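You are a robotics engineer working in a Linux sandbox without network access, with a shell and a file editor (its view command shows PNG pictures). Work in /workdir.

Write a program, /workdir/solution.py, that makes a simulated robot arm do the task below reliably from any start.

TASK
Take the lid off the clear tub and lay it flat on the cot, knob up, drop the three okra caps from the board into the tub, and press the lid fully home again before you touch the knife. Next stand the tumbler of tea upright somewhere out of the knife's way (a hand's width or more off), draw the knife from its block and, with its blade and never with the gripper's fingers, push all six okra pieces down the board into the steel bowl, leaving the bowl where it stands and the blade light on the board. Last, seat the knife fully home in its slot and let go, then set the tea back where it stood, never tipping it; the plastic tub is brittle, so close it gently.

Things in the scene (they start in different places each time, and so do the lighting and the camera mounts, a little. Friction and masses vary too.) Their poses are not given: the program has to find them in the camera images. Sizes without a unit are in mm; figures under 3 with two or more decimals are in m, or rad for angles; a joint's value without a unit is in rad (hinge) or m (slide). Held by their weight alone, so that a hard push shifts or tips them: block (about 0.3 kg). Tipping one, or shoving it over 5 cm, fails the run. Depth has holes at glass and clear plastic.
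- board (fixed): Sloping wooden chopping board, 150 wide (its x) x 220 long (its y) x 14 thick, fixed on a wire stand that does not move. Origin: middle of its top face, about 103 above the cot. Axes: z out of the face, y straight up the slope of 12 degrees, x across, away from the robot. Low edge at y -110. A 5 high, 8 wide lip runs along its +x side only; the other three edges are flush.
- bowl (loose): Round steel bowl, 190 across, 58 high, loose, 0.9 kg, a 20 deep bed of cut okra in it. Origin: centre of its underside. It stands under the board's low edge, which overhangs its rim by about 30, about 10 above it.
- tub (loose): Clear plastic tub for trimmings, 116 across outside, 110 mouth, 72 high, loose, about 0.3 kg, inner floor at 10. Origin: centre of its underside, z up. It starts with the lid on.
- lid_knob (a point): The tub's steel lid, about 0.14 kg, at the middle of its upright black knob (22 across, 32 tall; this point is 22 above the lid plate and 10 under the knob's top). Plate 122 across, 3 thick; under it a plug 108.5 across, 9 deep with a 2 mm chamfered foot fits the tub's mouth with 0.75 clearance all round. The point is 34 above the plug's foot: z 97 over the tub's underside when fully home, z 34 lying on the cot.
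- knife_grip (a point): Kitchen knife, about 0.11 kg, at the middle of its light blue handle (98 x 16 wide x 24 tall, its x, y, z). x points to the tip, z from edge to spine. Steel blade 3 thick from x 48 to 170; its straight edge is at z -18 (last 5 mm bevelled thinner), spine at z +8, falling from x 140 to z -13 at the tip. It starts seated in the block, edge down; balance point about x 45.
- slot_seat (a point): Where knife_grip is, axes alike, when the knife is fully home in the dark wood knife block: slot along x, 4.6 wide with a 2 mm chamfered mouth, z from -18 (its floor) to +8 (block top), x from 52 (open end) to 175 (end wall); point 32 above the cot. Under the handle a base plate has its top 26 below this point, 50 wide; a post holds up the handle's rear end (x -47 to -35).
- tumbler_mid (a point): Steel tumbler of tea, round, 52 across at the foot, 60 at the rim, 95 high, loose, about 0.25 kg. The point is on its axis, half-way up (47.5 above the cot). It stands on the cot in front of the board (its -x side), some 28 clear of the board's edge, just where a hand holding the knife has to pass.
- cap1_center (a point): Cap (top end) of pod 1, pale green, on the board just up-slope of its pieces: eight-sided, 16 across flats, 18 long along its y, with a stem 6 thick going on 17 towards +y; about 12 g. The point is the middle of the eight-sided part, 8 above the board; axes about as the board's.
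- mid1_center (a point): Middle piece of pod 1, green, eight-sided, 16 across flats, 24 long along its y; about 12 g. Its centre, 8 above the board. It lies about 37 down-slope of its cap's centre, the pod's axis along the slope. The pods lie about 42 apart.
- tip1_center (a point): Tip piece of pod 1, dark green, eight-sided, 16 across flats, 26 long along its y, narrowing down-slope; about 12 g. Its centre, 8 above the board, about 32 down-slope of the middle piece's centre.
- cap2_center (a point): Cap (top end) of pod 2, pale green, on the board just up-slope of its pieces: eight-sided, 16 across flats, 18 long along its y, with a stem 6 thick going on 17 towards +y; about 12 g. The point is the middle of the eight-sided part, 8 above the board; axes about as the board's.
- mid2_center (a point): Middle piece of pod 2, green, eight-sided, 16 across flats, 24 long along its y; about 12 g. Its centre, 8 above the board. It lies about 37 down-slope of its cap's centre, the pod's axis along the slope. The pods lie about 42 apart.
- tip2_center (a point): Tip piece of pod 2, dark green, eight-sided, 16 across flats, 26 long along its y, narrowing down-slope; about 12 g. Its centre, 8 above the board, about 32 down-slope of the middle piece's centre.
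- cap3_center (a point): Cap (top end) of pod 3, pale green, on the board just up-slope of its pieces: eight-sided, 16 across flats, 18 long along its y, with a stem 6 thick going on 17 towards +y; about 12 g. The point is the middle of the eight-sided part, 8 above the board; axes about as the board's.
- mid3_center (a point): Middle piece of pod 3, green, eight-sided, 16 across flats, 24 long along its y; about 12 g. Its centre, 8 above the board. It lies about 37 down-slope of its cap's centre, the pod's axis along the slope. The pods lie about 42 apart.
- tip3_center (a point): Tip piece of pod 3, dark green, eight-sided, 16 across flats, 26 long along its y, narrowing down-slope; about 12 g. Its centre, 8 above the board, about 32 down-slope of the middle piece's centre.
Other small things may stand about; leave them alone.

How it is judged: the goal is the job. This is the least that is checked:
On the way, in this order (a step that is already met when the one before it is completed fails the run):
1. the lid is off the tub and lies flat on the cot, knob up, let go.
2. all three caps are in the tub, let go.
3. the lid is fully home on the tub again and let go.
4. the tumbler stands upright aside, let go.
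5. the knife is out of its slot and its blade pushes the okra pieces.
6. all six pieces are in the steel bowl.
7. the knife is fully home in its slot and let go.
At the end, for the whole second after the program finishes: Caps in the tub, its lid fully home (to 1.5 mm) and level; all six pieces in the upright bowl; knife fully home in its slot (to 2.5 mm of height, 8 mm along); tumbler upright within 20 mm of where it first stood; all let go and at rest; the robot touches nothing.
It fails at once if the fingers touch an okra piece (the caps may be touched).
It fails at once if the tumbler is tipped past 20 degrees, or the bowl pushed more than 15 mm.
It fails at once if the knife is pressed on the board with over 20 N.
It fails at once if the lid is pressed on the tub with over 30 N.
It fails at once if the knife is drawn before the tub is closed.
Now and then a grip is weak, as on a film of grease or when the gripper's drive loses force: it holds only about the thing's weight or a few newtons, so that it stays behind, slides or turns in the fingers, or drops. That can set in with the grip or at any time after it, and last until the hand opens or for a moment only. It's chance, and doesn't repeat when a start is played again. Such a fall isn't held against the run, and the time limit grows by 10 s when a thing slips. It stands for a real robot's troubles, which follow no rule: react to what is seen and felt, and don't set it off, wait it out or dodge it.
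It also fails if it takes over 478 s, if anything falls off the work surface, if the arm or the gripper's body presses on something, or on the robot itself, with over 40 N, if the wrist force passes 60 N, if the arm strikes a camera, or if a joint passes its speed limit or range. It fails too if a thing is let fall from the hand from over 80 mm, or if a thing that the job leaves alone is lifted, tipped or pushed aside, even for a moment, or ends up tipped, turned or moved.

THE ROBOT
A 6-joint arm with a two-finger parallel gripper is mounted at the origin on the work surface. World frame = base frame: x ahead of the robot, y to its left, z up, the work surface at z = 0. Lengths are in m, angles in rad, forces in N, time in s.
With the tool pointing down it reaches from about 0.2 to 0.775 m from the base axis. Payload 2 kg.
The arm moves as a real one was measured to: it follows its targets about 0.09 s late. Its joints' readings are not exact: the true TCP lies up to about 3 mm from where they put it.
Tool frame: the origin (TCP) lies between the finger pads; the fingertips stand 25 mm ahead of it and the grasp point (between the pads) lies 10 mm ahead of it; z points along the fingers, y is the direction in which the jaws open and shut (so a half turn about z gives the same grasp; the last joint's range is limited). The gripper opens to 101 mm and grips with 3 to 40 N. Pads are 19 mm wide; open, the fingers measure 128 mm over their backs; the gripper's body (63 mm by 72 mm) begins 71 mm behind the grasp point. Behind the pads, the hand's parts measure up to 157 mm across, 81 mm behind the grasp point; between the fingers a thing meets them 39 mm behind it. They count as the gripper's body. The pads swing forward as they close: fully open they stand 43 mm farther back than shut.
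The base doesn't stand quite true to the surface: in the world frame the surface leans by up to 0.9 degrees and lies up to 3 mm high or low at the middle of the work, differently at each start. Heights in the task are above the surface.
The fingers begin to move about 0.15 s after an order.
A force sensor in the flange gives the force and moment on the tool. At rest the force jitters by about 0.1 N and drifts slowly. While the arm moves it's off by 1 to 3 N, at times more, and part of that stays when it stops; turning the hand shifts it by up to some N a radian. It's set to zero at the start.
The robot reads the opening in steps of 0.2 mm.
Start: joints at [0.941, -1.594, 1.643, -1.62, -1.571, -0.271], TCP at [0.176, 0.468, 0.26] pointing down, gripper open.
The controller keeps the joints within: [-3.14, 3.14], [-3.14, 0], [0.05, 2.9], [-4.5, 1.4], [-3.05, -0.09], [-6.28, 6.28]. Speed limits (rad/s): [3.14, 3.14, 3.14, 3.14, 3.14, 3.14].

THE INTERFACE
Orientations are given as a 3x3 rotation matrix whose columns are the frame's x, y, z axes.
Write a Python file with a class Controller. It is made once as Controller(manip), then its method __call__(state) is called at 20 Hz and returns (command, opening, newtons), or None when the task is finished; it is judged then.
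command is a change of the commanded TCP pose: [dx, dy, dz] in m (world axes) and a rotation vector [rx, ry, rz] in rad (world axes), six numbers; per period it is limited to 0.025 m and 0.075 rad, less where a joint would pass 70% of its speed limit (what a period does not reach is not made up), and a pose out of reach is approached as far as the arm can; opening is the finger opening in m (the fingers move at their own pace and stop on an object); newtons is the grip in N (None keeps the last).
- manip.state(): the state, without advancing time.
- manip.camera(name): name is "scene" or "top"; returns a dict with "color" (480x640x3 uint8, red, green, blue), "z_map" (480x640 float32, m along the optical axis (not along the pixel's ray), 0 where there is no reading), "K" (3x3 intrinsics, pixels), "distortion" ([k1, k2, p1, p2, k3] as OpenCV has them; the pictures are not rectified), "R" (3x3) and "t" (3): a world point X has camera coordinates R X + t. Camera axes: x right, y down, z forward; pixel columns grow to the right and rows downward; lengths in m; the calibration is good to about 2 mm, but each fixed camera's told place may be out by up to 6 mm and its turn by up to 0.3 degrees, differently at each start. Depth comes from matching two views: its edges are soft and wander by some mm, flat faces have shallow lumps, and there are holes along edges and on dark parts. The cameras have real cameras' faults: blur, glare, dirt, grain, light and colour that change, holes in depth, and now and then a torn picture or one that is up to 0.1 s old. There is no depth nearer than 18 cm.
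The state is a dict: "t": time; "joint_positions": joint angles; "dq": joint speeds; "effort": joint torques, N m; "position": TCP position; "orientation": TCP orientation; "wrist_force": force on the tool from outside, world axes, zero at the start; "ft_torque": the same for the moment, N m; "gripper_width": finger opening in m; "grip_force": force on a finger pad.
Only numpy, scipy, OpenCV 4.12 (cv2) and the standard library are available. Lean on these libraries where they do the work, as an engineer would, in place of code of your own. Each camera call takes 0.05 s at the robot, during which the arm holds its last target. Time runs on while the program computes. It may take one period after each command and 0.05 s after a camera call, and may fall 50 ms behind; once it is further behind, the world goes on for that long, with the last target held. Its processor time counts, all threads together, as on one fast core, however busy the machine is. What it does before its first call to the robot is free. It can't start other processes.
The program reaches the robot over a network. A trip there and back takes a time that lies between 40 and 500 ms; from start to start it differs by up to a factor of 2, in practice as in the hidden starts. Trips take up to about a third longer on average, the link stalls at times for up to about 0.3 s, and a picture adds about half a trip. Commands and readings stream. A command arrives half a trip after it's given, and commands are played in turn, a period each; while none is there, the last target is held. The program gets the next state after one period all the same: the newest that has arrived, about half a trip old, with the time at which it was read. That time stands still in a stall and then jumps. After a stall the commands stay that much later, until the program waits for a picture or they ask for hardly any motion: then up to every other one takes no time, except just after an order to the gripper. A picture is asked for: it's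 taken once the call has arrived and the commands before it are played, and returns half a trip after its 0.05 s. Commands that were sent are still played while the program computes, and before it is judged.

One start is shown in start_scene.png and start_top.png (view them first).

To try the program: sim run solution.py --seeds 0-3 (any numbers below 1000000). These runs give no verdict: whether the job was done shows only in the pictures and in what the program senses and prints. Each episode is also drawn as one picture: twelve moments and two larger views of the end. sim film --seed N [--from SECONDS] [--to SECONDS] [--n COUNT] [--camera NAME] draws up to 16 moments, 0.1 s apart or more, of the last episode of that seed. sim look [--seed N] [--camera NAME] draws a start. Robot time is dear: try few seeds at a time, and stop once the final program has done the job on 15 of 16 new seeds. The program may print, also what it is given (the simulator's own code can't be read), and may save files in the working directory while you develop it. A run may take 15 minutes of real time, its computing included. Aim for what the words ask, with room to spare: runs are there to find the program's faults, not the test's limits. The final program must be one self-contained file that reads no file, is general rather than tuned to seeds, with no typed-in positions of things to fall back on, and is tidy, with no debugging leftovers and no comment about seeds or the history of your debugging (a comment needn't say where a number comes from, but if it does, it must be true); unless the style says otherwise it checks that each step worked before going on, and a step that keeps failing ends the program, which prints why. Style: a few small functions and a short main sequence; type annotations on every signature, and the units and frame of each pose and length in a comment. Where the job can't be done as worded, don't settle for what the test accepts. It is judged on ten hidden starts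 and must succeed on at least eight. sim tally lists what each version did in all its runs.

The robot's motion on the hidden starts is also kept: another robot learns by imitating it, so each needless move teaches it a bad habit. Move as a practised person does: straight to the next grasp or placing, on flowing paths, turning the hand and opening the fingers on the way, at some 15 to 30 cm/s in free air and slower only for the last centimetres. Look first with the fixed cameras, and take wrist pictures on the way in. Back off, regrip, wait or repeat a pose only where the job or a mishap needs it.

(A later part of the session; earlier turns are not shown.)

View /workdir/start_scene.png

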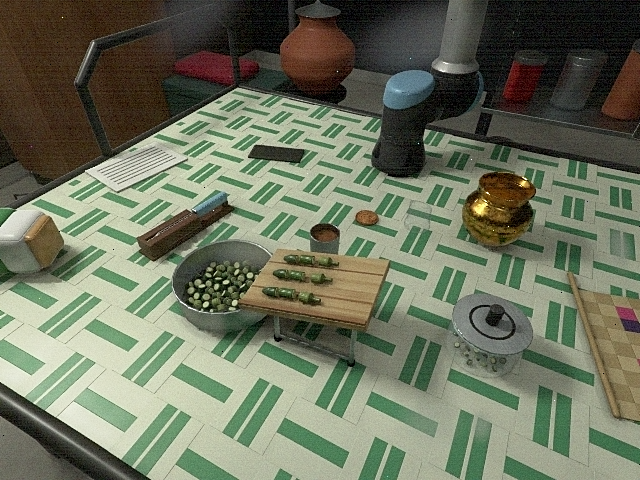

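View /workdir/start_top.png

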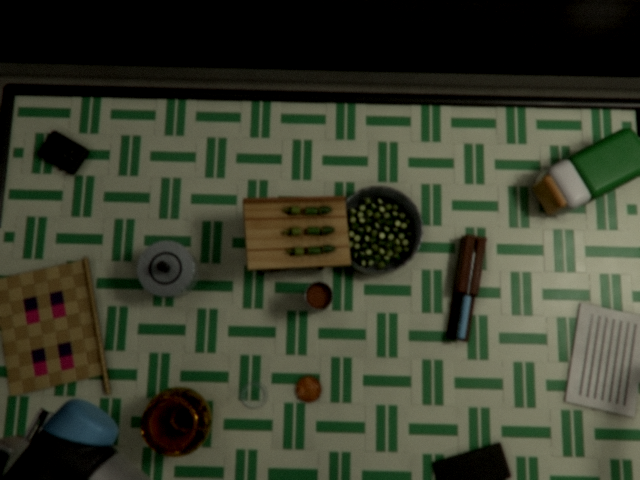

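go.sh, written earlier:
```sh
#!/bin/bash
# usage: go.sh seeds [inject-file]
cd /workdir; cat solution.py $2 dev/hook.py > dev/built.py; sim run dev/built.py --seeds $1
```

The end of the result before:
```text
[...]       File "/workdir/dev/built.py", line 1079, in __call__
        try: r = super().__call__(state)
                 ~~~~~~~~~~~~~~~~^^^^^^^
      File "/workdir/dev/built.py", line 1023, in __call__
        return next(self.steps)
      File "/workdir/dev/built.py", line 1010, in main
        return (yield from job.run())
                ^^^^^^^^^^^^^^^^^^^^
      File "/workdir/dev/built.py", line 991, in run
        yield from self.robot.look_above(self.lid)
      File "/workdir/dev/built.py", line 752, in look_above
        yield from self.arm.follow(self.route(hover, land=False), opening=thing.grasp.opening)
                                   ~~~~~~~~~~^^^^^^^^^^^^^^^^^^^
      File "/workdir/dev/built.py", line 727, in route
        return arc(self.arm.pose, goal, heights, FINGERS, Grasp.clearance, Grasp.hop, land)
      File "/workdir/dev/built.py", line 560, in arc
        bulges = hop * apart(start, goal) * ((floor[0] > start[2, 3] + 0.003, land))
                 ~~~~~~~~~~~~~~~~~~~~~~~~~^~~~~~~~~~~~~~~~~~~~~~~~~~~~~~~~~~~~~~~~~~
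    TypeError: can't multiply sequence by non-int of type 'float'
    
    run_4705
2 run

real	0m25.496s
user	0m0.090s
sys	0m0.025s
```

```bash
cd /workdir && cat -n solution.py | sed -n 1,520p
```

```bash
cd /workdir && cat -n solution.py | sed -n 520,800p
```

```bash
cd /workdir && cat -n solution.py | sed -n '800,$p'; cat dev/go.sh dev/hook.py dev/inj.py dev/injA.py
```

```text
     1	"""Bin the okra caps, push the pieces into the bowl with the knife, put all back.
     2	
     3	Units are m, rad, N and s. A pose is a 4x4 matrix. Unless a comment says
     4	otherwise, poses and points are in the cot frame: the world frame, levelled so
     5	that the cot as the scene camera sees it is z = 0.
     6	"""
     7	from __future__ import annotations
     8	
     9	from collections.abc import Callable, Generator, Sequence
    10	from dataclasses import dataclass, replace
    11	from functools import cached_property, lru_cache, partial
    12	from typing import Any
    13	
    14	import cv2
    15	import numpy as np
    16	from scipy import ndimage, optimize
    17	from scipy.spatial.transform import Rotation
    18	
    19	Array = np.ndarray
    20	Pair = tuple[float, float]
    21	Order = tuple[Array, float, float]  # change of TCP pose (world), opening, newtons
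    22	Steps = Generator[Order, dict, Any]  # yields an order each period, is sent the state
    23	
    24	
    25	class Failure(Exception):
    26	    """The job cannot go on."""
    27	
    28	
    29	class Mishap(Exception):
    30	    """An attempt went wrong and may be made again."""
    31	
    32	
    33	# ---------------------------------------------------------------- geometry
    34	
    35	def pose(xyz: Sequence[float] = (0, 0, 0), yaw: float = 0, pitch: float = 0, roll: float = 0) -> Array:
    36	    frame = np.eye(4)
    37	    frame[:3, :3] = Rotation.from_euler("ZYX", [yaw, pitch, roll]).as_matrix()
    38	    frame[:3, 3] = xyz
    39	    return frame
    40	
    41	
    42	def apply(frame: Array, points: Array | Sequence) -> Array:
    43	    return np.asarray(points) @ frame[:3, :3].T + frame[:3, 3]
    44	
    45	
    46	def inverse(frame: Array) -> Array:
    47	    return np.linalg.inv(frame)
    48	
    49	
    50	def raised(frame: Array, height: float) -> Array:
    51	    return pose((0, 0, height)) @ frame
    52	
    53	
    54	def yaw_of(frame: Array) -> float:
    55	    return float(np.arctan2(frame[1, 0], frame[0, 0]))
    56	
    57	
    58	def tilt_of(frame: Array) -> float:
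    59	    return float(np.arctan2(np.hypot(*frame[:2, 2]), frame[2, 2]))
    60	
    61	
    62	def apart(a: Array, b: Array) -> float:
    63	    """Level distance between two poses."""
    64	    return float(np.linalg.norm((a - b)[:2, 3]))
    65	
    66	
    67	def turn(start: Array, end: Array) -> Array:
    68	    """Rotation vector from one pose to another, in their parent's axes."""
    69	    return Rotation.from_matrix(end[:3, :3] @ start[:3, :3].T).as_rotvec()
    70	
    71	
    72	def box(x: Sequence[float], y: Sequence[float], z: Sequence[float]) -> Array:
    73	    return np.array([(a, b, c) for a in x for b in y for c in z], float)
    74	
    75	
    76	def ring(radius: float, z: float, count: int = 40) -> Array:
    77	    angle = np.linspace(0, 2 * np.pi, count, endpoint=False)
    78	    return np.c_[radius * np.cos(angle), radius * np.sin(angle), np.full(count, z)]
    79	
    80	
    81	def grid(x: Pair, y: Pair, z: float, step: float) -> Array:
    82	    a, b = np.meshgrid(np.arange(*x, step), np.arange(*y, step), indexing="ij")
    83	    return np.dstack([a, b, np.full_like(a, z)])
    84	
    85	
    86	def disc(cells: int) -> Array:
    87	    return cv2.getStructuringElement(cv2.MORPH_ELLIPSE, (cells, cells))
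    88	
    89	
    90	def fit_plane(points: Array) -> Array:
    91	    """(a, b, c) of z = a x + b y + c, with outliers left out."""
    92	    rows = np.c_[points[:, :2], np.ones(len(points))]
    93	    keep = np.ones(len(points), bool)
    94	    for tolerance in (0.012, 0.007, 0.005, 0.005):
    95	        plane = np.linalg.lstsq(rows[keep], points[keep, 2], rcond=None)[0]
    96	        keep = abs(rows @ plane - points[:, 2]) < tolerance
    97	    return plane
    98	
    99	
   100	# Shapes, each as convex parts given by their corners in the thing's own frame.
   101	BOARD = [box((-0.075, 0.075), (-0.11, 0.11), (-0.014, 0))]
   102	TUMBLER = [ring(0.028, 0.095)]  # its mouth; origin under its foot
   103	HANDLE = [box((-0.049, 0.049), (-0.008, 0.008), (-0.012, 0.012))]  # origin knife_grip
   104	BLOCK = [np.vstack([box((0.052, 0.181), (-0.021, 0.021), (0.008,)),  # origin slot_seat
   105	                    box((0.052, 0.184), (-0.025, 0.025), (-0.032, -0.026))])]
   106	BOARD_SLOPE = np.radians(12)
   107	BOARD_HEIGHT = 0.103  # of its origin
   108	KNOB_ON_TUB, KNOB_ON_COT = 0.097, 0.034  # height of lid_knob
   109	TUB_HEIGHT = 0.072
   110	SEAT_HEIGHT = 0.032  # of slot_seat
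   111	
   112	CELL = 0.004  # of the map of the cot
   113	MAP = grid((0.1, 0.86), (-0.66, 0.66), 0, CELL)  # the cells' centres
   114	MIDDLE = np.array([0.5, 0, 0])  # of the arm's reach
   115	
   116	
   117	def cells(points: Array) -> tuple[Array, Array]:
   118	    """Map row and column under each point."""
   119	    index = np.rint((points[..., :2] - MAP[0, 0, :2]) / CELL).astype(int)
   120	    return index[..., 0].clip(0, MAP.shape[0] - 1), index[..., 1].clip(0, MAP.shape[1] - 1)
   121	
   122	
   123	def distance_from(point: Array) -> Array:
   124	    """Map of the level distance from a point."""
   125	    return np.linalg.norm(MAP[..., :2] - point[:2], axis=2)
   126	
   127	
   128	# ---------------------------------------------------------------- cameras
   129	
   130	@lru_cache
   131	def pixel_rays(intrinsics: tuple, distortion: tuple) -> Array:
   132	    """Each pixel's ray in the camera frame, scaled to z = 1."""
   133	    pixels = np.dstack(np.meshgrid(np.arange(640.0), np.arange(480.0))).reshape(-1, 1, 2)
   134	    flat = cv2.undistortPoints(pixels, np.reshape(intrinsics, (3, 3)), np.array(distortion))
   135	    return np.dstack([flat.reshape(480, 640, 2), np.ones((480, 640))]).astype(np.float32)
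   136	
   137	
   138	class View:
   139	    """One picture. mount takes the cot frame to the world as that camera was told it."""
   140	
   141	    def __init__(self, shot: dict, mount: Array) -> None:
   142	        self.shot = shot
   143	        self.to_camera = np.vstack([np.c_[shot["R"], shot["t"]], (0, 0, 0, 1)]) @ mount
   144	        self.eye = inverse(self.to_camera)[:3, 3]
   145	
   146	    @cached_property
   147	    def xyz(self) -> Array:
   148	        """Each pixel's point; NaN where there is no depth."""
   149	        depth = np.where(self.shot["z_map"] > 0, self.shot["z_map"], np.nan)
   150	        rays = pixel_rays(tuple(self.shot["K"].ravel()), tuple(self.shot["distortion"]))
   151	        return cv2.transform(rays * depth[..., None], inverse(self.to_camera)[:3])
   152	
   153	    @cached_property
   154	    def solid(self) -> Array:
   155	        """Mask of the pixels whose depth is not smeared over an edge."""
   156	        depth = cv2.medianBlur(self.shot["z_map"], 3)
   157	        step = cv2.morphologyEx(depth, cv2.MORPH_GRADIENT, np.ones((3, 3)))
   158	        return (depth > 0) & (step < 0.02) & (abs(self.shot["z_map"] - depth) < 0.008)
   159	
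   160	    @cached_property
   161	    def tone(self) -> Array:
   162	        """Each pixel's log brightness, redness (red over green) and blueness (blue over red)."""
   163	        r, g, b = cv2.split(np.log(cv2.GaussianBlur(self.shot["color"].astype(np.float32), (0, 0), 0.7) + 12))
   164	        return cv2.merge([(r + g + b) / 3, r - g, b - r])
   165	
   166	    @cached_property
   167	    def height(self) -> Array:
   168	        """Each pixel's height with the grain taken out; 0 where there is no depth."""
   169	        return cv2.medianBlur(np.nan_to_num(self.xyz[..., 2]), 3)
   170	
   171	    def between(self, low: float, high: float) -> Array:
   172	        """The points within a band of heights."""
   173	        return self.xyz[self.solid & (self.height > low) & (self.height < high)]
   174	
   175	    def project(self, points: Array) -> Array:
   176	        """Pixel (column, row) of each point."""
   177	        local = apply(self.to_camera, points)
   178	        x, y = local[..., 0] / local[..., 2], local[..., 1] / local[..., 2]
   179	        k1, k2, p1, p2, k3 = self.shot["distortion"]
   180	        r2 = x * x + y * y
   181	        gain = 1 + r2 * (k1 + r2 * (k2 + r2 * k3)) + 2 * (p1 * y + p2 * x)
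   182	        intrinsics = self.shot["K"]
   183	        return np.stack([x * gain + p2 * r2, y * gain + p1 * r2], -1) * intrinsics.diagonal()[:2] + intrinsics[:2, 2]
   184	
   185	    def sample(self, image: Array, points: Array) -> Array:
   186	        """The image's values at a 2-D array of points."""
   187	        pixels = self.project(points).astype(np.float32)
   188	        return cv2.remap(image, pixels, None, cv2.INTER_LINEAR, borderMode=cv2.BORDER_REPLICATE)
   189	
   190	
   191	def level(shot: dict) -> Array:
   192	    """The mount that makes the cot z = 0 in this picture."""
   193	    points = View(shot, np.eye(4)).xyz[::4, ::4].reshape(-1, 3) - MIDDLE
   194	    a, b, c = fit_plane(points[np.all(abs(points) < (0.3, 0.5, 0.03), axis=1)])
   195	    return pose(MIDDLE + (0, 0, c), 0, -a, b) @ pose(-MIDDLE)
   196	
   197	
   198	def register(top: View, scene: View) -> Array:
   199	    """Transform from the scene camera's cot frame to the top camera's, from the cot's pattern."""
   200	    step, slack = 0.003, 10  # slack in steps
   201	    points = grid((0.2, 0.8), (-0.48, 0.48), 0, step)
   202	    bare = np.all([abs(view.sample(view.xyz, points)[..., 2]) < 0.012 for view in (scene, top)], axis=0)
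   203	    bare = ndimage.binary_erosion(ndimage.binary_closing(bare, iterations=2), iterations=4)
   204	    images = [view.sample(view.tone, points)[..., 0] for view in (scene, top)]
   205	    a, b = (cv2.GaussianBlur((image - cv2.GaussianBlur(image, (0, 0), 8)) * bare, (0, 0), 1) for image in images)
   206	    column, row = cv2.minMaxLoc(cv2.matchTemplate(b, a[slack:-slack, slack:-slack], cv2.TM_CCORR))[3]
   207	    warp = np.float32([[1, 0, column - slack], [0, 1, row - slack]])
   208	    warp = cv2.findTransformECC(a, b, warp, cv2.MOTION_AFFINE, (3, 20, 1e-4), None, 1)[1]
   209	    change = pose((*warp[::-1, 2] * step, 0))
   210	    change[:2, :2] = warp[::-1, 1::-1]
   211	    return pose(points[0, 0]) @ change @ pose(-points[0, 0])
   212	
   213	
   214	def contrast(view: View, corners: Array, reach: float) -> float:
   215	    """How strong (0 to 1) the edge is along a convex part's outline, over +-reach pixels."""
   216	    hull = cv2.convexHull(view.project(corners).astype(np.float32))[:, 0]
   217	    sides = np.roll(hull, -1, axis=0) - hull
   218	    ends = np.r_[0, np.cumsum(np.linalg.norm(sides, axis=1))]
   219	    along = (np.arange(120) + 0.5) / 120 * ends[-1]
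   220	    side = np.searchsorted(ends, along) - 1
   221	    tangent = sides[side] / np.diff(ends)[side, None]
   222	    pixels = hull[side] + tangent * (along - ends[side])[:, None]
   223	    normal = tangent[:, ::-1] * (reach, -reach)
   224	    inner, outer = cv2.remap(view.tone, np.float32([pixels - normal, pixels + normal]), None, cv2.INTER_LINEAR)
   225	    return float(np.tanh(np.linalg.norm((inner - outer) * (1, 2, 2), axis=1)).mean())
   226	
   227	
   228	def snap(views: Sequence[View], guess: Array, parts: Sequence[Array], turns: bool = False) -> tuple[Array, float]:
   229	    """Slide (and turn) a shape over the cot until its outline lies on the pictures' edges."""
   230	    def moved(step: Array) -> Array:  # step in mm, mm, and hundredths of a rad
   231	        return pose((*step[:2] / 1000, 0)) @ guess @ pose(yaw=step[2] / 100 if turns else 0)
   232	
   233	    def cost(step: Array, reach: float) -> float:
   234	        frame = moved(step)
   235	        return -np.mean([contrast(view, apply(frame, part), reach) for view in views for part in parts])
   236	
   237	    best = np.zeros(3 if turns else 2)
   238	    for reach, span in ((2, 4), (1, 1.5)):
   239	        simplex = best + span * (np.eye(len(best) + 1, len(best)) - 0.25)
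   240	        fit = optimize.minimize(cost, best, (reach,), "Nelder-Mead",
   241	                                options={"initial_simplex": simplex, "xatol": span / 10, "fatol": 1})
   242	        best = fit.x
   243	    return moved(best), -fit.fun
   244	
   245	
   246	# ---------------------------------------------------------------- finding things
   247	
   248	def spread(points: Array) -> tuple[Array, Array]:
   249	    """Centre and long axis of points seen from above, and the sides of a rectangle spread like them."""
   250	    variances, axes = np.linalg.eigh(np.cov(points[:, :2].T))
   251	    return pose((*points[:, :2].mean(0), 0), np.arctan2(axes[1, 1], axes[0, 1])), np.sqrt(12 * variances[::-1])
   252	
   253	
   254	def find_blob(views: Sequence[View], band: Pair, size: Pair, name: str) -> tuple[Array, Array]:
   255	    """Level pose and points of the patch within a band of heights that best matches a size."""
   256	    points = np.vstack([view.between(*band) for view in views])
   257	    taken = np.zeros(MAP.shape[:2], np.uint8)
   258	    taken[cells(points)] = 1
   259	    taken = cv2.morphologyEx(cv2.morphologyEx(taken, cv2.MORPH_CLOSE, disc(3)), cv2.MORPH_OPEN, disc(3))
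   260	    labels, count = ndimage.label(taken)
   261	    blobs = [spread(MAP[labels == label]) for label in range(1, count + 1)]
   262	    misses = [np.linalg.norm(np.log(sides / size)) for _, sides in blobs]
   263	    if min(misses, default=1) > 0.35:
   264	        raise Mishap(f"the {name} is not to be seen")
   265	    best = int(np.argmin(misses))
   266	    return blobs[best][0], points[labels[cells(points)] == best + 1]
   267	
   268	
   269	def find_board(views: Sequence[View]) -> Array:
   270	    """Pose of the board."""
   271	    blob, points = find_blob(views[:1], (0.068, 0.14), (0.215, 0.15), "board")
   272	    uphill = np.sign(fit_plane(points)[:2] @ blob[:2, 0])
   273	    guess = pose((*blob[:2, 3], BOARD_HEIGHT), yaw_of(blob) - uphill * np.pi / 2, 0, BOARD_SLOPE)
   274	    found = snap(views, guess, BOARD, turns=True)[0]
   275	    return pose(found[:3, 3], yaw_of(found), 0, BOARD_SLOPE)
   276	
   277	
   278	def find_okra(views: Sequence[View], board: Array) -> Array:
   279	    """Points 1 mm apart (board frame) covering the okra on the board, stems left out."""
   280	    points = grid((-0.063, 0.068), (-0.104, 0.104), 0.008, 0.001)
   281	    light, redness, _ = cv2.split(np.mean([view.sample(view.tone, apply(board, points)) for view in views], axis=0))
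   282	    wood = np.median(redness)
   283	    green = (redness < wood - np.clip(0.7 * wood, 0.06, 0.13)) & (light < np.median(light) + 0.1)
   284	    return points[ndimage.binary_opening(ndimage.binary_fill_holes(green), disc(11))]
   285	
   286	
   287	def find_caps(okra: Array) -> list[Array]:
   288	    """Centres (board frame) of the caps: the top ends of the three pods."""
   289	    across = np.unique(okra[:, 0])
   290	    lanes = [lane for lane in np.split(across, np.flatnonzero(np.diff(across) > 0.004) + 1) if len(lane) > 10]
   291	    if len(lanes) != 3:
   292	        raise Mishap(f"{len(lanes)} pods are to be seen, not 3")
   293	    pods = [okra[np.isin(okra[:, 0], lane)] for lane in lanes]
   294	    return [pod[pod[:, 1] > pod[:, 1].max() - 0.024].mean(0) for pod in pods]
   295	
   296	
   297	def fit_cap(board: Array, views: Sequence[View], guess: Array) -> Array:
   298	    """The guessed pose, if a cap still lies there on the board."""
   299	    centre = apply(inverse(board), guess[:3, 3])[:2]
   300	    offsets = find_okra(views, board)[:, :2] - centre
   301	    offsets = offsets[np.all(abs(offsets) < (0.02, 0.017), axis=1)]
   302	    if len(offsets) < 150 or np.any(abs(offsets.mean(0)) > (0.003, 0.005)):
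   303	        raise Mishap("the cap is not where it lay")
   304	    return guess
   305	
   306	
   307	def find_stray(before: Sequence[View], now: Sequence[View], points: Array) -> tuple[Array, float] | None:
   308	    """Centre and axis yaw of a pale green thing that has appeared on a 2 mm grid of points (NaN: skip), if any."""
   309	    scores, weights = [], []
   310	    for old, new in zip(before, now):
   311	        was, tone = (view.sample(view.tone, np.nan_to_num(points)) for view in (old, new))
   312	        change = tone - was
   313	        change -= cv2.GaussianBlur(change, (0, 0), 15)
   314	        light, redness, blueness = cv2.split(tone - np.percentile(tone, (80, 60, 50), axis=(0, 1)).diagonal())
   315	        pale_green = (blueness < -0.12) & (redness < 0.02) & (light > -1.2)
   316	        scores.append(np.linalg.norm(change, axis=2).clip(0, 0.4) * pale_green)
   317	        weights.append(np.linalg.norm(old.sample(old.xyz, np.nan_to_num(points)) - points, axis=2) < 0.035)
   318	    weights[0] = np.ones_like(weights[0])
   319	    score = np.average(scores, axis=0, weights=weights) * np.isfinite(points[..., 2])
   320	    smooth = cv2.GaussianBlur(score, (0, 0), 2.5)
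   321	    if smooth.max() < 0.1:
   322	        return None
   323	    peak = points.reshape(-1, 3)[smooth.argmax()]
   324	    blob = points[(np.linalg.norm(points - peak, axis=2) < 0.025) & (score > 0.5 * smooth.max())]
   325	    return blob.mean(0), yaw_of(spread(blob)[0])
   326	
   327	
   328	def fit_lid(views: Sequence[View], guess: Array) -> Array:
   329	    """Pose of lid_knob near a guess: height and tilt from the plate's depth, place from its dark ring.
   330	
   331	    Where the lid lies flat on the tub or on the cot, the pose is exactly level and at that height.
   332	    """
   333	    points = views[-1].xyz[views[-1].solid] - guess[:3, 3] + (0, 0, 0.022)
   334	    points = points[(abs(np.hypot(points[:, 0], points[:, 1]) - 0.036) < 0.014) & (abs(points[:, 2]) < 0.025)]
   335	    a, b, c = fit_plane(points) if len(points) > 150 else (0, 0, 0)
   336	    height = guess[2, 3] + c
   337	    for flat in (KNOB_ON_TUB, KNOB_ON_COT):
   338	        if abs(height - flat) + 0.055 * np.hypot(a, b) < 0.005:  # caught on the rim, one side is 7 to 9 mm up
   339	            a, b, height = 0, 0, flat
   340	    plate = pose((*guess[:2, 3], height - 0.022), 0, -np.arctan(a), np.arctan(b))
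   341	    step, slack = 0.0005, 24  # slack in steps
   342	    window = grid((-0.054, 0.0541), (-0.054, 0.0541), 0, step)
   343	    off_ring = (np.hypot(window[..., 0], window[..., 1])[slack:-slack, slack:-slack] - 0.033) / 0.0025
   344	    ridge = np.float32((off_ring ** 2 - 1) * np.exp(-off_ring ** 2 / 2))
   345	    match = np.mean([cv2.matchTemplate(view.sample(view.tone, apply(plate, window))[..., 0], ridge,
   346	                                       cv2.TM_CCOEFF_NORMED, mask=np.float32(abs(off_ring) < 3))
   347	                     for view in views], axis=0)
   348	    _, score, _, (column, row) = cv2.minMaxLoc(np.nan_to_num(match, posinf=0))
   349	    if score < 0.2:
   350	        raise Mishap("the lid is not where it should be")
   351	    return plate @ pose(((row - slack) * step, (column - slack) * step, 0.022), yaw_of(guess))
   352	
   353	
   354	def find_lid(yaw: float, views: Sequence[View]) -> Array:
   355	    """Pose of lid_knob, on the tub or off it."""
   356	    try:
   357	        blob, points = find_blob(views[:1], (0.055, 0.12), (0.104, 0.104), "lid")
   358	        return fit_lid(views, pose((*blob[:2, 3], np.median(points[:, 2]) + 0.022), yaw))
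   359	    except Mishap:
   360	        blob, points = find_blob(views[:1], (0.006, 0.12), (0.108, 0.108), "lid")
   361	        return fit_lid(views, pose((*blob[:2, 3], np.median(points[:, 2]) + 0.022), yaw))
   362	
   363	
   364	def fit_tub(view: View, guess: Array) -> Array:
   365	    """The guessed pose, shifted if the open tub's rim shows that the tub has moved."""
   366	    rim = view.xyz[abs(view.xyz[..., 2] - TUB_HEIGHT) < 0.007][:, :2] - guess[:2, 3]
   367	    rim = rim[np.hypot(*rim.T) < 0.085]
   368	    if not 50 < len(rim) < 600:
   369	        return guess
   370	    fit = optimize.least_squares(lambda centre: np.hypot(*(rim - centre).T) - 0.058, (0, 0),
   371	                                 loss="cauchy", f_scale=0.002, x_scale=0.001)
   372	    moved = np.hypot(*fit.x) > 0.003 and np.median(abs(fit.fun)) < 0.003
   373	    return pose((*fit.x, 0)) @ guess if moved else guess
   374	
   375	
   376	def fit_tumbler(views: Sequence[View], guess: Array) -> Array:
   377	    """Pose of the upright tumbler's foot near a guess."""
   378	    found, strength = snap(views, guess, TUMBLER)
   379	    tea = np.vstack([view.between(0.065, 0.1) for view in views])
   380	    if strength < 0.45 or np.sum(np.hypot(*(tea[:, :2] - found[:2, 3]).T) < 0.03) < 40:
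   381	        raise Mishap("the tumbler is not standing where it should be")
   382	    return found
   383	
   384	
   385	def find_tumbler(yaw: float, views: Sequence[View]) -> Array:
   386	    """Pose of the upright tumbler's foot."""
   387	    return fit_tumbler(views, pose(find_blob(views[:1], (0.06, 0.11), (0.05, 0.047), "tumbler")[0][:3, 3], yaw))
   388	
   389	
   390	def find_seat(views: Sequence[View]) -> Array:
   391	    """Pose of slot_seat, the knife being at home."""
   392	    blob = find_blob(views, (0.024, 0.056), (0.213, 0.046), "knife block")[0]
   393	    points = np.vstack([view.between(0.024, 0.056) for view in views])
   394	    points = apply(inverse(blob), points)
   395	    points = points[np.all(abs(points[:, :2]) < (0.15, 0.04), axis=1)]
   396	    backwards = points[points[:, 0] > 0.04, 1].std() < points[points[:, 0] < -0.04, 1].std()  # the handle is narrow
   397	    guess = blob @ pose(yaw=np.pi * backwards) @ pose((-0.087, 0, SEAT_HEIGHT))
   398	    return snap(views, guess, HANDLE + BLOCK, turns=True)[0]
   399	
   400	
   401	def fit_seat(views: Sequence[View], guess: Array) -> Array:
   402	    """The guessed pose of slot_seat, or a new one if the block has moved."""
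   403	    found, strength = snap(views, guess, BLOCK, turns=True)
   404	    moved = apart(found, guess) > 0.0035 or np.linalg.norm(turn(guess, found)) > 0.025
   405	    return found if moved and strength > 0.33 else guess
   406	
   407	
   408	def fit_knife(views: Sequence[View], seat: Array) -> Array:
   409	    """Pose of knife_grip with the blade in the slot, wholly or partly."""
   410	    points = apply(inverse(seat), np.vstack([view.between(SEAT_HEIGHT - 0.008, 0.11) for view in views]))
   411	    x, _, z = points[np.all(abs(points[:, :2] - (-0.025, 0)) < (0.065, 0.007), axis=1)].T
   412	    if len(x) < 30:
   413	        raise Mishap("the knife is not in its block")
   414	    if np.median(z) > 0.014:
   415	        slope, top = np.polyfit(x, z, 1)
   416	        return seat @ pose((0, 0, top - 0.009), pitch=-np.arctan(slope))
   417	    along = np.arange(-0.11, 0.07, 0.001)
   418	    top = apply(seat, box(along, (-0.003, 0, 0.003), (0.012,))).reshape(-1, 3, 3)
   419	    blue = np.mean([view.sample(view.tone, top)[..., 1:].sum(2).mean(1) for view in views], axis=0)  # over green
   420	    back = -along[np.argmax(ndimage.uniform_filter1d((blue - blue.max() / 2 + 0.05).clip(-0.05, 0.05), 94))] - 0.002
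   421	    return seat @ pose((-back, 0, 0)) if back > 0.0055 else seat
   422	
   423	
   424	def measure_droop(view: View, knife: Array, heights: Array) -> float:
   425	    """The angle by which the held blade hangs below where it should be, about the fingers' pads."""
   426	    points = view.between(0.04, 0.25)
   427	    points = points[points[:, 2] > cv2.dilate(heights, disc(3))[cells(points)] + 0.006]
   428	    x, y, z = (apply(inverse(knife), points) - (KNIFE_GRASP.point[0], 0, 0)).T
   429	    radius, angle = np.hypot(x, z), np.arctan2(z, x)
   430	    blade = (abs(y) < 0.008) & (x > 0.02) & (angle < 0.5)
   431	    rings = [(middle, angle[blade & (abs(radius - middle) < 0.004)]) for middle in np.arange(0.04, 0.105, 0.008)]
   432	    droops = [0.007 / middle - angles.max() for middle, angles in rings if len(angles) > 1]  # along the spine
   433	    return float(np.median(droops)) if len(droops) > 2 else 0.0
   434	
   435	
   436	def sight_hand(view: View, hand: Array) -> Array:
   437	    """How far from the robot's reading of it the camera sees the hand; infinite if it does not.
   438	
   439	    Depth on the gripper's grey case and on the wrist gives the shift across the
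   440	    tool; the seam under the case gives the shift along it.
   441	    """
   442	    half, corner, wrist, seam = np.array([0.018, 0.0351]), 0.0066, 0.0372, -0.111  # tool frame
   443	
   444	    def gaps(shift: Array, case: Array, collar: Array) -> Array:
   445	        out = abs(case - shift) - (half - corner)
   446	        to_case = np.linalg.norm(out.clip(0), axis=1) + out.max(1).clip(None, 0) - corner
   447	        return np.r_[to_case, np.linalg.norm(collar - shift, axis=1) - wrist]
   448	
   449	    points = apply(inverse(hand), view.xyz[view.solid])
   450	    points = points[np.all(abs(points[:, :2]) < 0.06, axis=1)]
   451	    eye = apply(inverse(hand), view.eye)[:2]
   452	    depths = seam + np.arange(-0.018, 0.018, 0.0005)
   453	    faces = [box([np.sign(eye[0]) * half[0]], np.linspace(-0.026, 0.026, 15), depths),
   454	             box(np.linspace(-0.01, 0.01, 15), [np.sign(eye[1]) * half[1]], depths)]
   455	    shift = np.zeros(3)
   456	    for scale in (0.003, 0.001):
   457	        behind = seam + shift[2] - points[:, 2]
   458	        case, collar = points[abs(behind - 0.03) < 0.024, :2], points[abs(behind - 0.124) < 0.012, :2]
   459	        if len(case) < 100:
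   460	            return np.full(3, np.inf)
   461	        shift[:2] = optimize.least_squares(gaps, shift[:2], loss="cauchy", f_scale=scale, x_scale=0.001,
   462	                                           args=(case, collar)).x
   463	        shades = [view.sample(view.tone, apply(hand, face + (*shift[:2], 0)).reshape(15, -1, 3))[..., 0].mean(0)
   464	                  for face in faces]
   465	        shift[2] = depths[np.argmin(ndimage.gaussian_filter1d(eye ** 2 @ shades, 2, order=1))] - seam
   466	    return hand[:3, :3] @ shift
   467	
   468	
   469	def map_heights(top: View, scene: View) -> Array:
   470	    """Map of the height of what stands on the cot; glass, a hole to both cameras, is taken to be tall."""
   471	    heights = np.zeros(MAP.shape[:2], np.float32)
   472	    for view in (top, scene):
   473	        points = view.between(0.011, 0.24)
   474	        np.maximum.at(heights, cells(points), points[:, 2])
   475	    holes = [view.sample(cv2.medianBlur(np.float32(view.shot["z_map"] == 0), 5), MAP + (0, 0, 0.04)) > 0.5
   476	             for view in (top, scene)]
   477	    heights[ndimage.binary_opening(holes[0] & holes[1]) & (cv2.dilate(heights, disc(7)) == 0)] = 0.12
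   478	    return heights
   479	
   480	
   481	def map_room(top: View, scene: View, heights: Array) -> Array:
   482	    """Map of the radius of bare cot round each cell; 0 where the scene camera could not check a thing there."""
   483	    redness = top.sample(top.tone, MAP)[..., 1]
   484	    stripes = cv2.morphologyEx(redness, cv2.MORPH_BLACKHAT, disc(11)) > 0.1
   485	    pattern = cv2.morphologyEx(stripes.astype(np.uint8), cv2.MORPH_CLOSE, disc(21)) > 0
   486	    stained = ndimage.binary_opening(redness > np.percentile(redness[heights == 0], 60) + 0.15)
   487	    standing = ndimage.binary_opening(heights > 0, np.ones((2, 2))) | (heights > 0.03)
   488	    room = ndimage.distance_transform_edt(pattern & ~stained & ~standing) * CELL
   489	    in_sight = np.all([heights[cells(MAP + (scene.eye - MAP) * z / scene.eye[2])] < z + 0.012
   490	                       for z in np.arange(0.02, 0.2, 0.02)], axis=0)
   491	    return room * (ndimage.distance_transform_edt(in_sight) * CELL > 0.035)
   492	
   493	
   494	def free_spot(room: Array, origin: Array, radius: float) -> Array:
   495	    """A point of the cot near a pose and well within reach, with room for a thing of a radius."""
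   496	    usable = (room > radius) & (abs(distance_from(np.zeros(2)) - 0.5) < 0.19)
   497	    if not usable.any():
   498	        raise Failure("there is no free spot on the cot")
   499	    cost = np.where(usable, distance_from(origin[:3, 3]) - 2 * room.clip(0, radius + 0.02), np.inf)
   500	    return MAP[np.unravel_index(cost.argmin(), cost.shape)]
   501	
   502	
   503	def out_of_way(room: Array, heights: Array, tumbler: Array, knife_poses: Sequence[Array]) -> Array:
   504	    """The room map, less what is near the knife's way or cannot be reached from the tumbler in a low, straight line."""
   505	    corners = np.vstack([apply(frame, box((-0.05, 0.17), (0,), (0,))) for frame in knife_poses])
   506	    way = np.zeros(MAP.shape[:2], np.uint8)
   507	    cv2.fillConvexPoly(way, cv2.convexHull(np.stack(cells(corners)[::-1], axis=1).astype(np.int32)), 1)
   508	    way[cells(tumbler[:3, 3])] = 1
   509	    blocked = cv2.dilate(heights, disc(19)) > 0.03
   510	    blocked = np.any([blocked[cells(MAP + (tumbler[:3, 3] - MAP) * share)] for share in np.arange(0, 0.9, 0.1)], axis=0)
   511	    return room * (~blocked & (ndimage.distance_transform_edt(way == 0) * CELL > 0.13))
   512	
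   513	
   514	# ---------------------------------------------------------------- the arm
   515	
   516	PERIOD = 0.05
   517	FAST, SLOW = 0.28, 0.04  # m/s, in free air and next to things
   518	ACCELERATION = 0.9  # m/s2
   519	TURN_RADIUS = 0.2  # a rad of turn counts as this many m of path
   520	DOWN = pose(roll=np.pi)  # the tool pointing down
```

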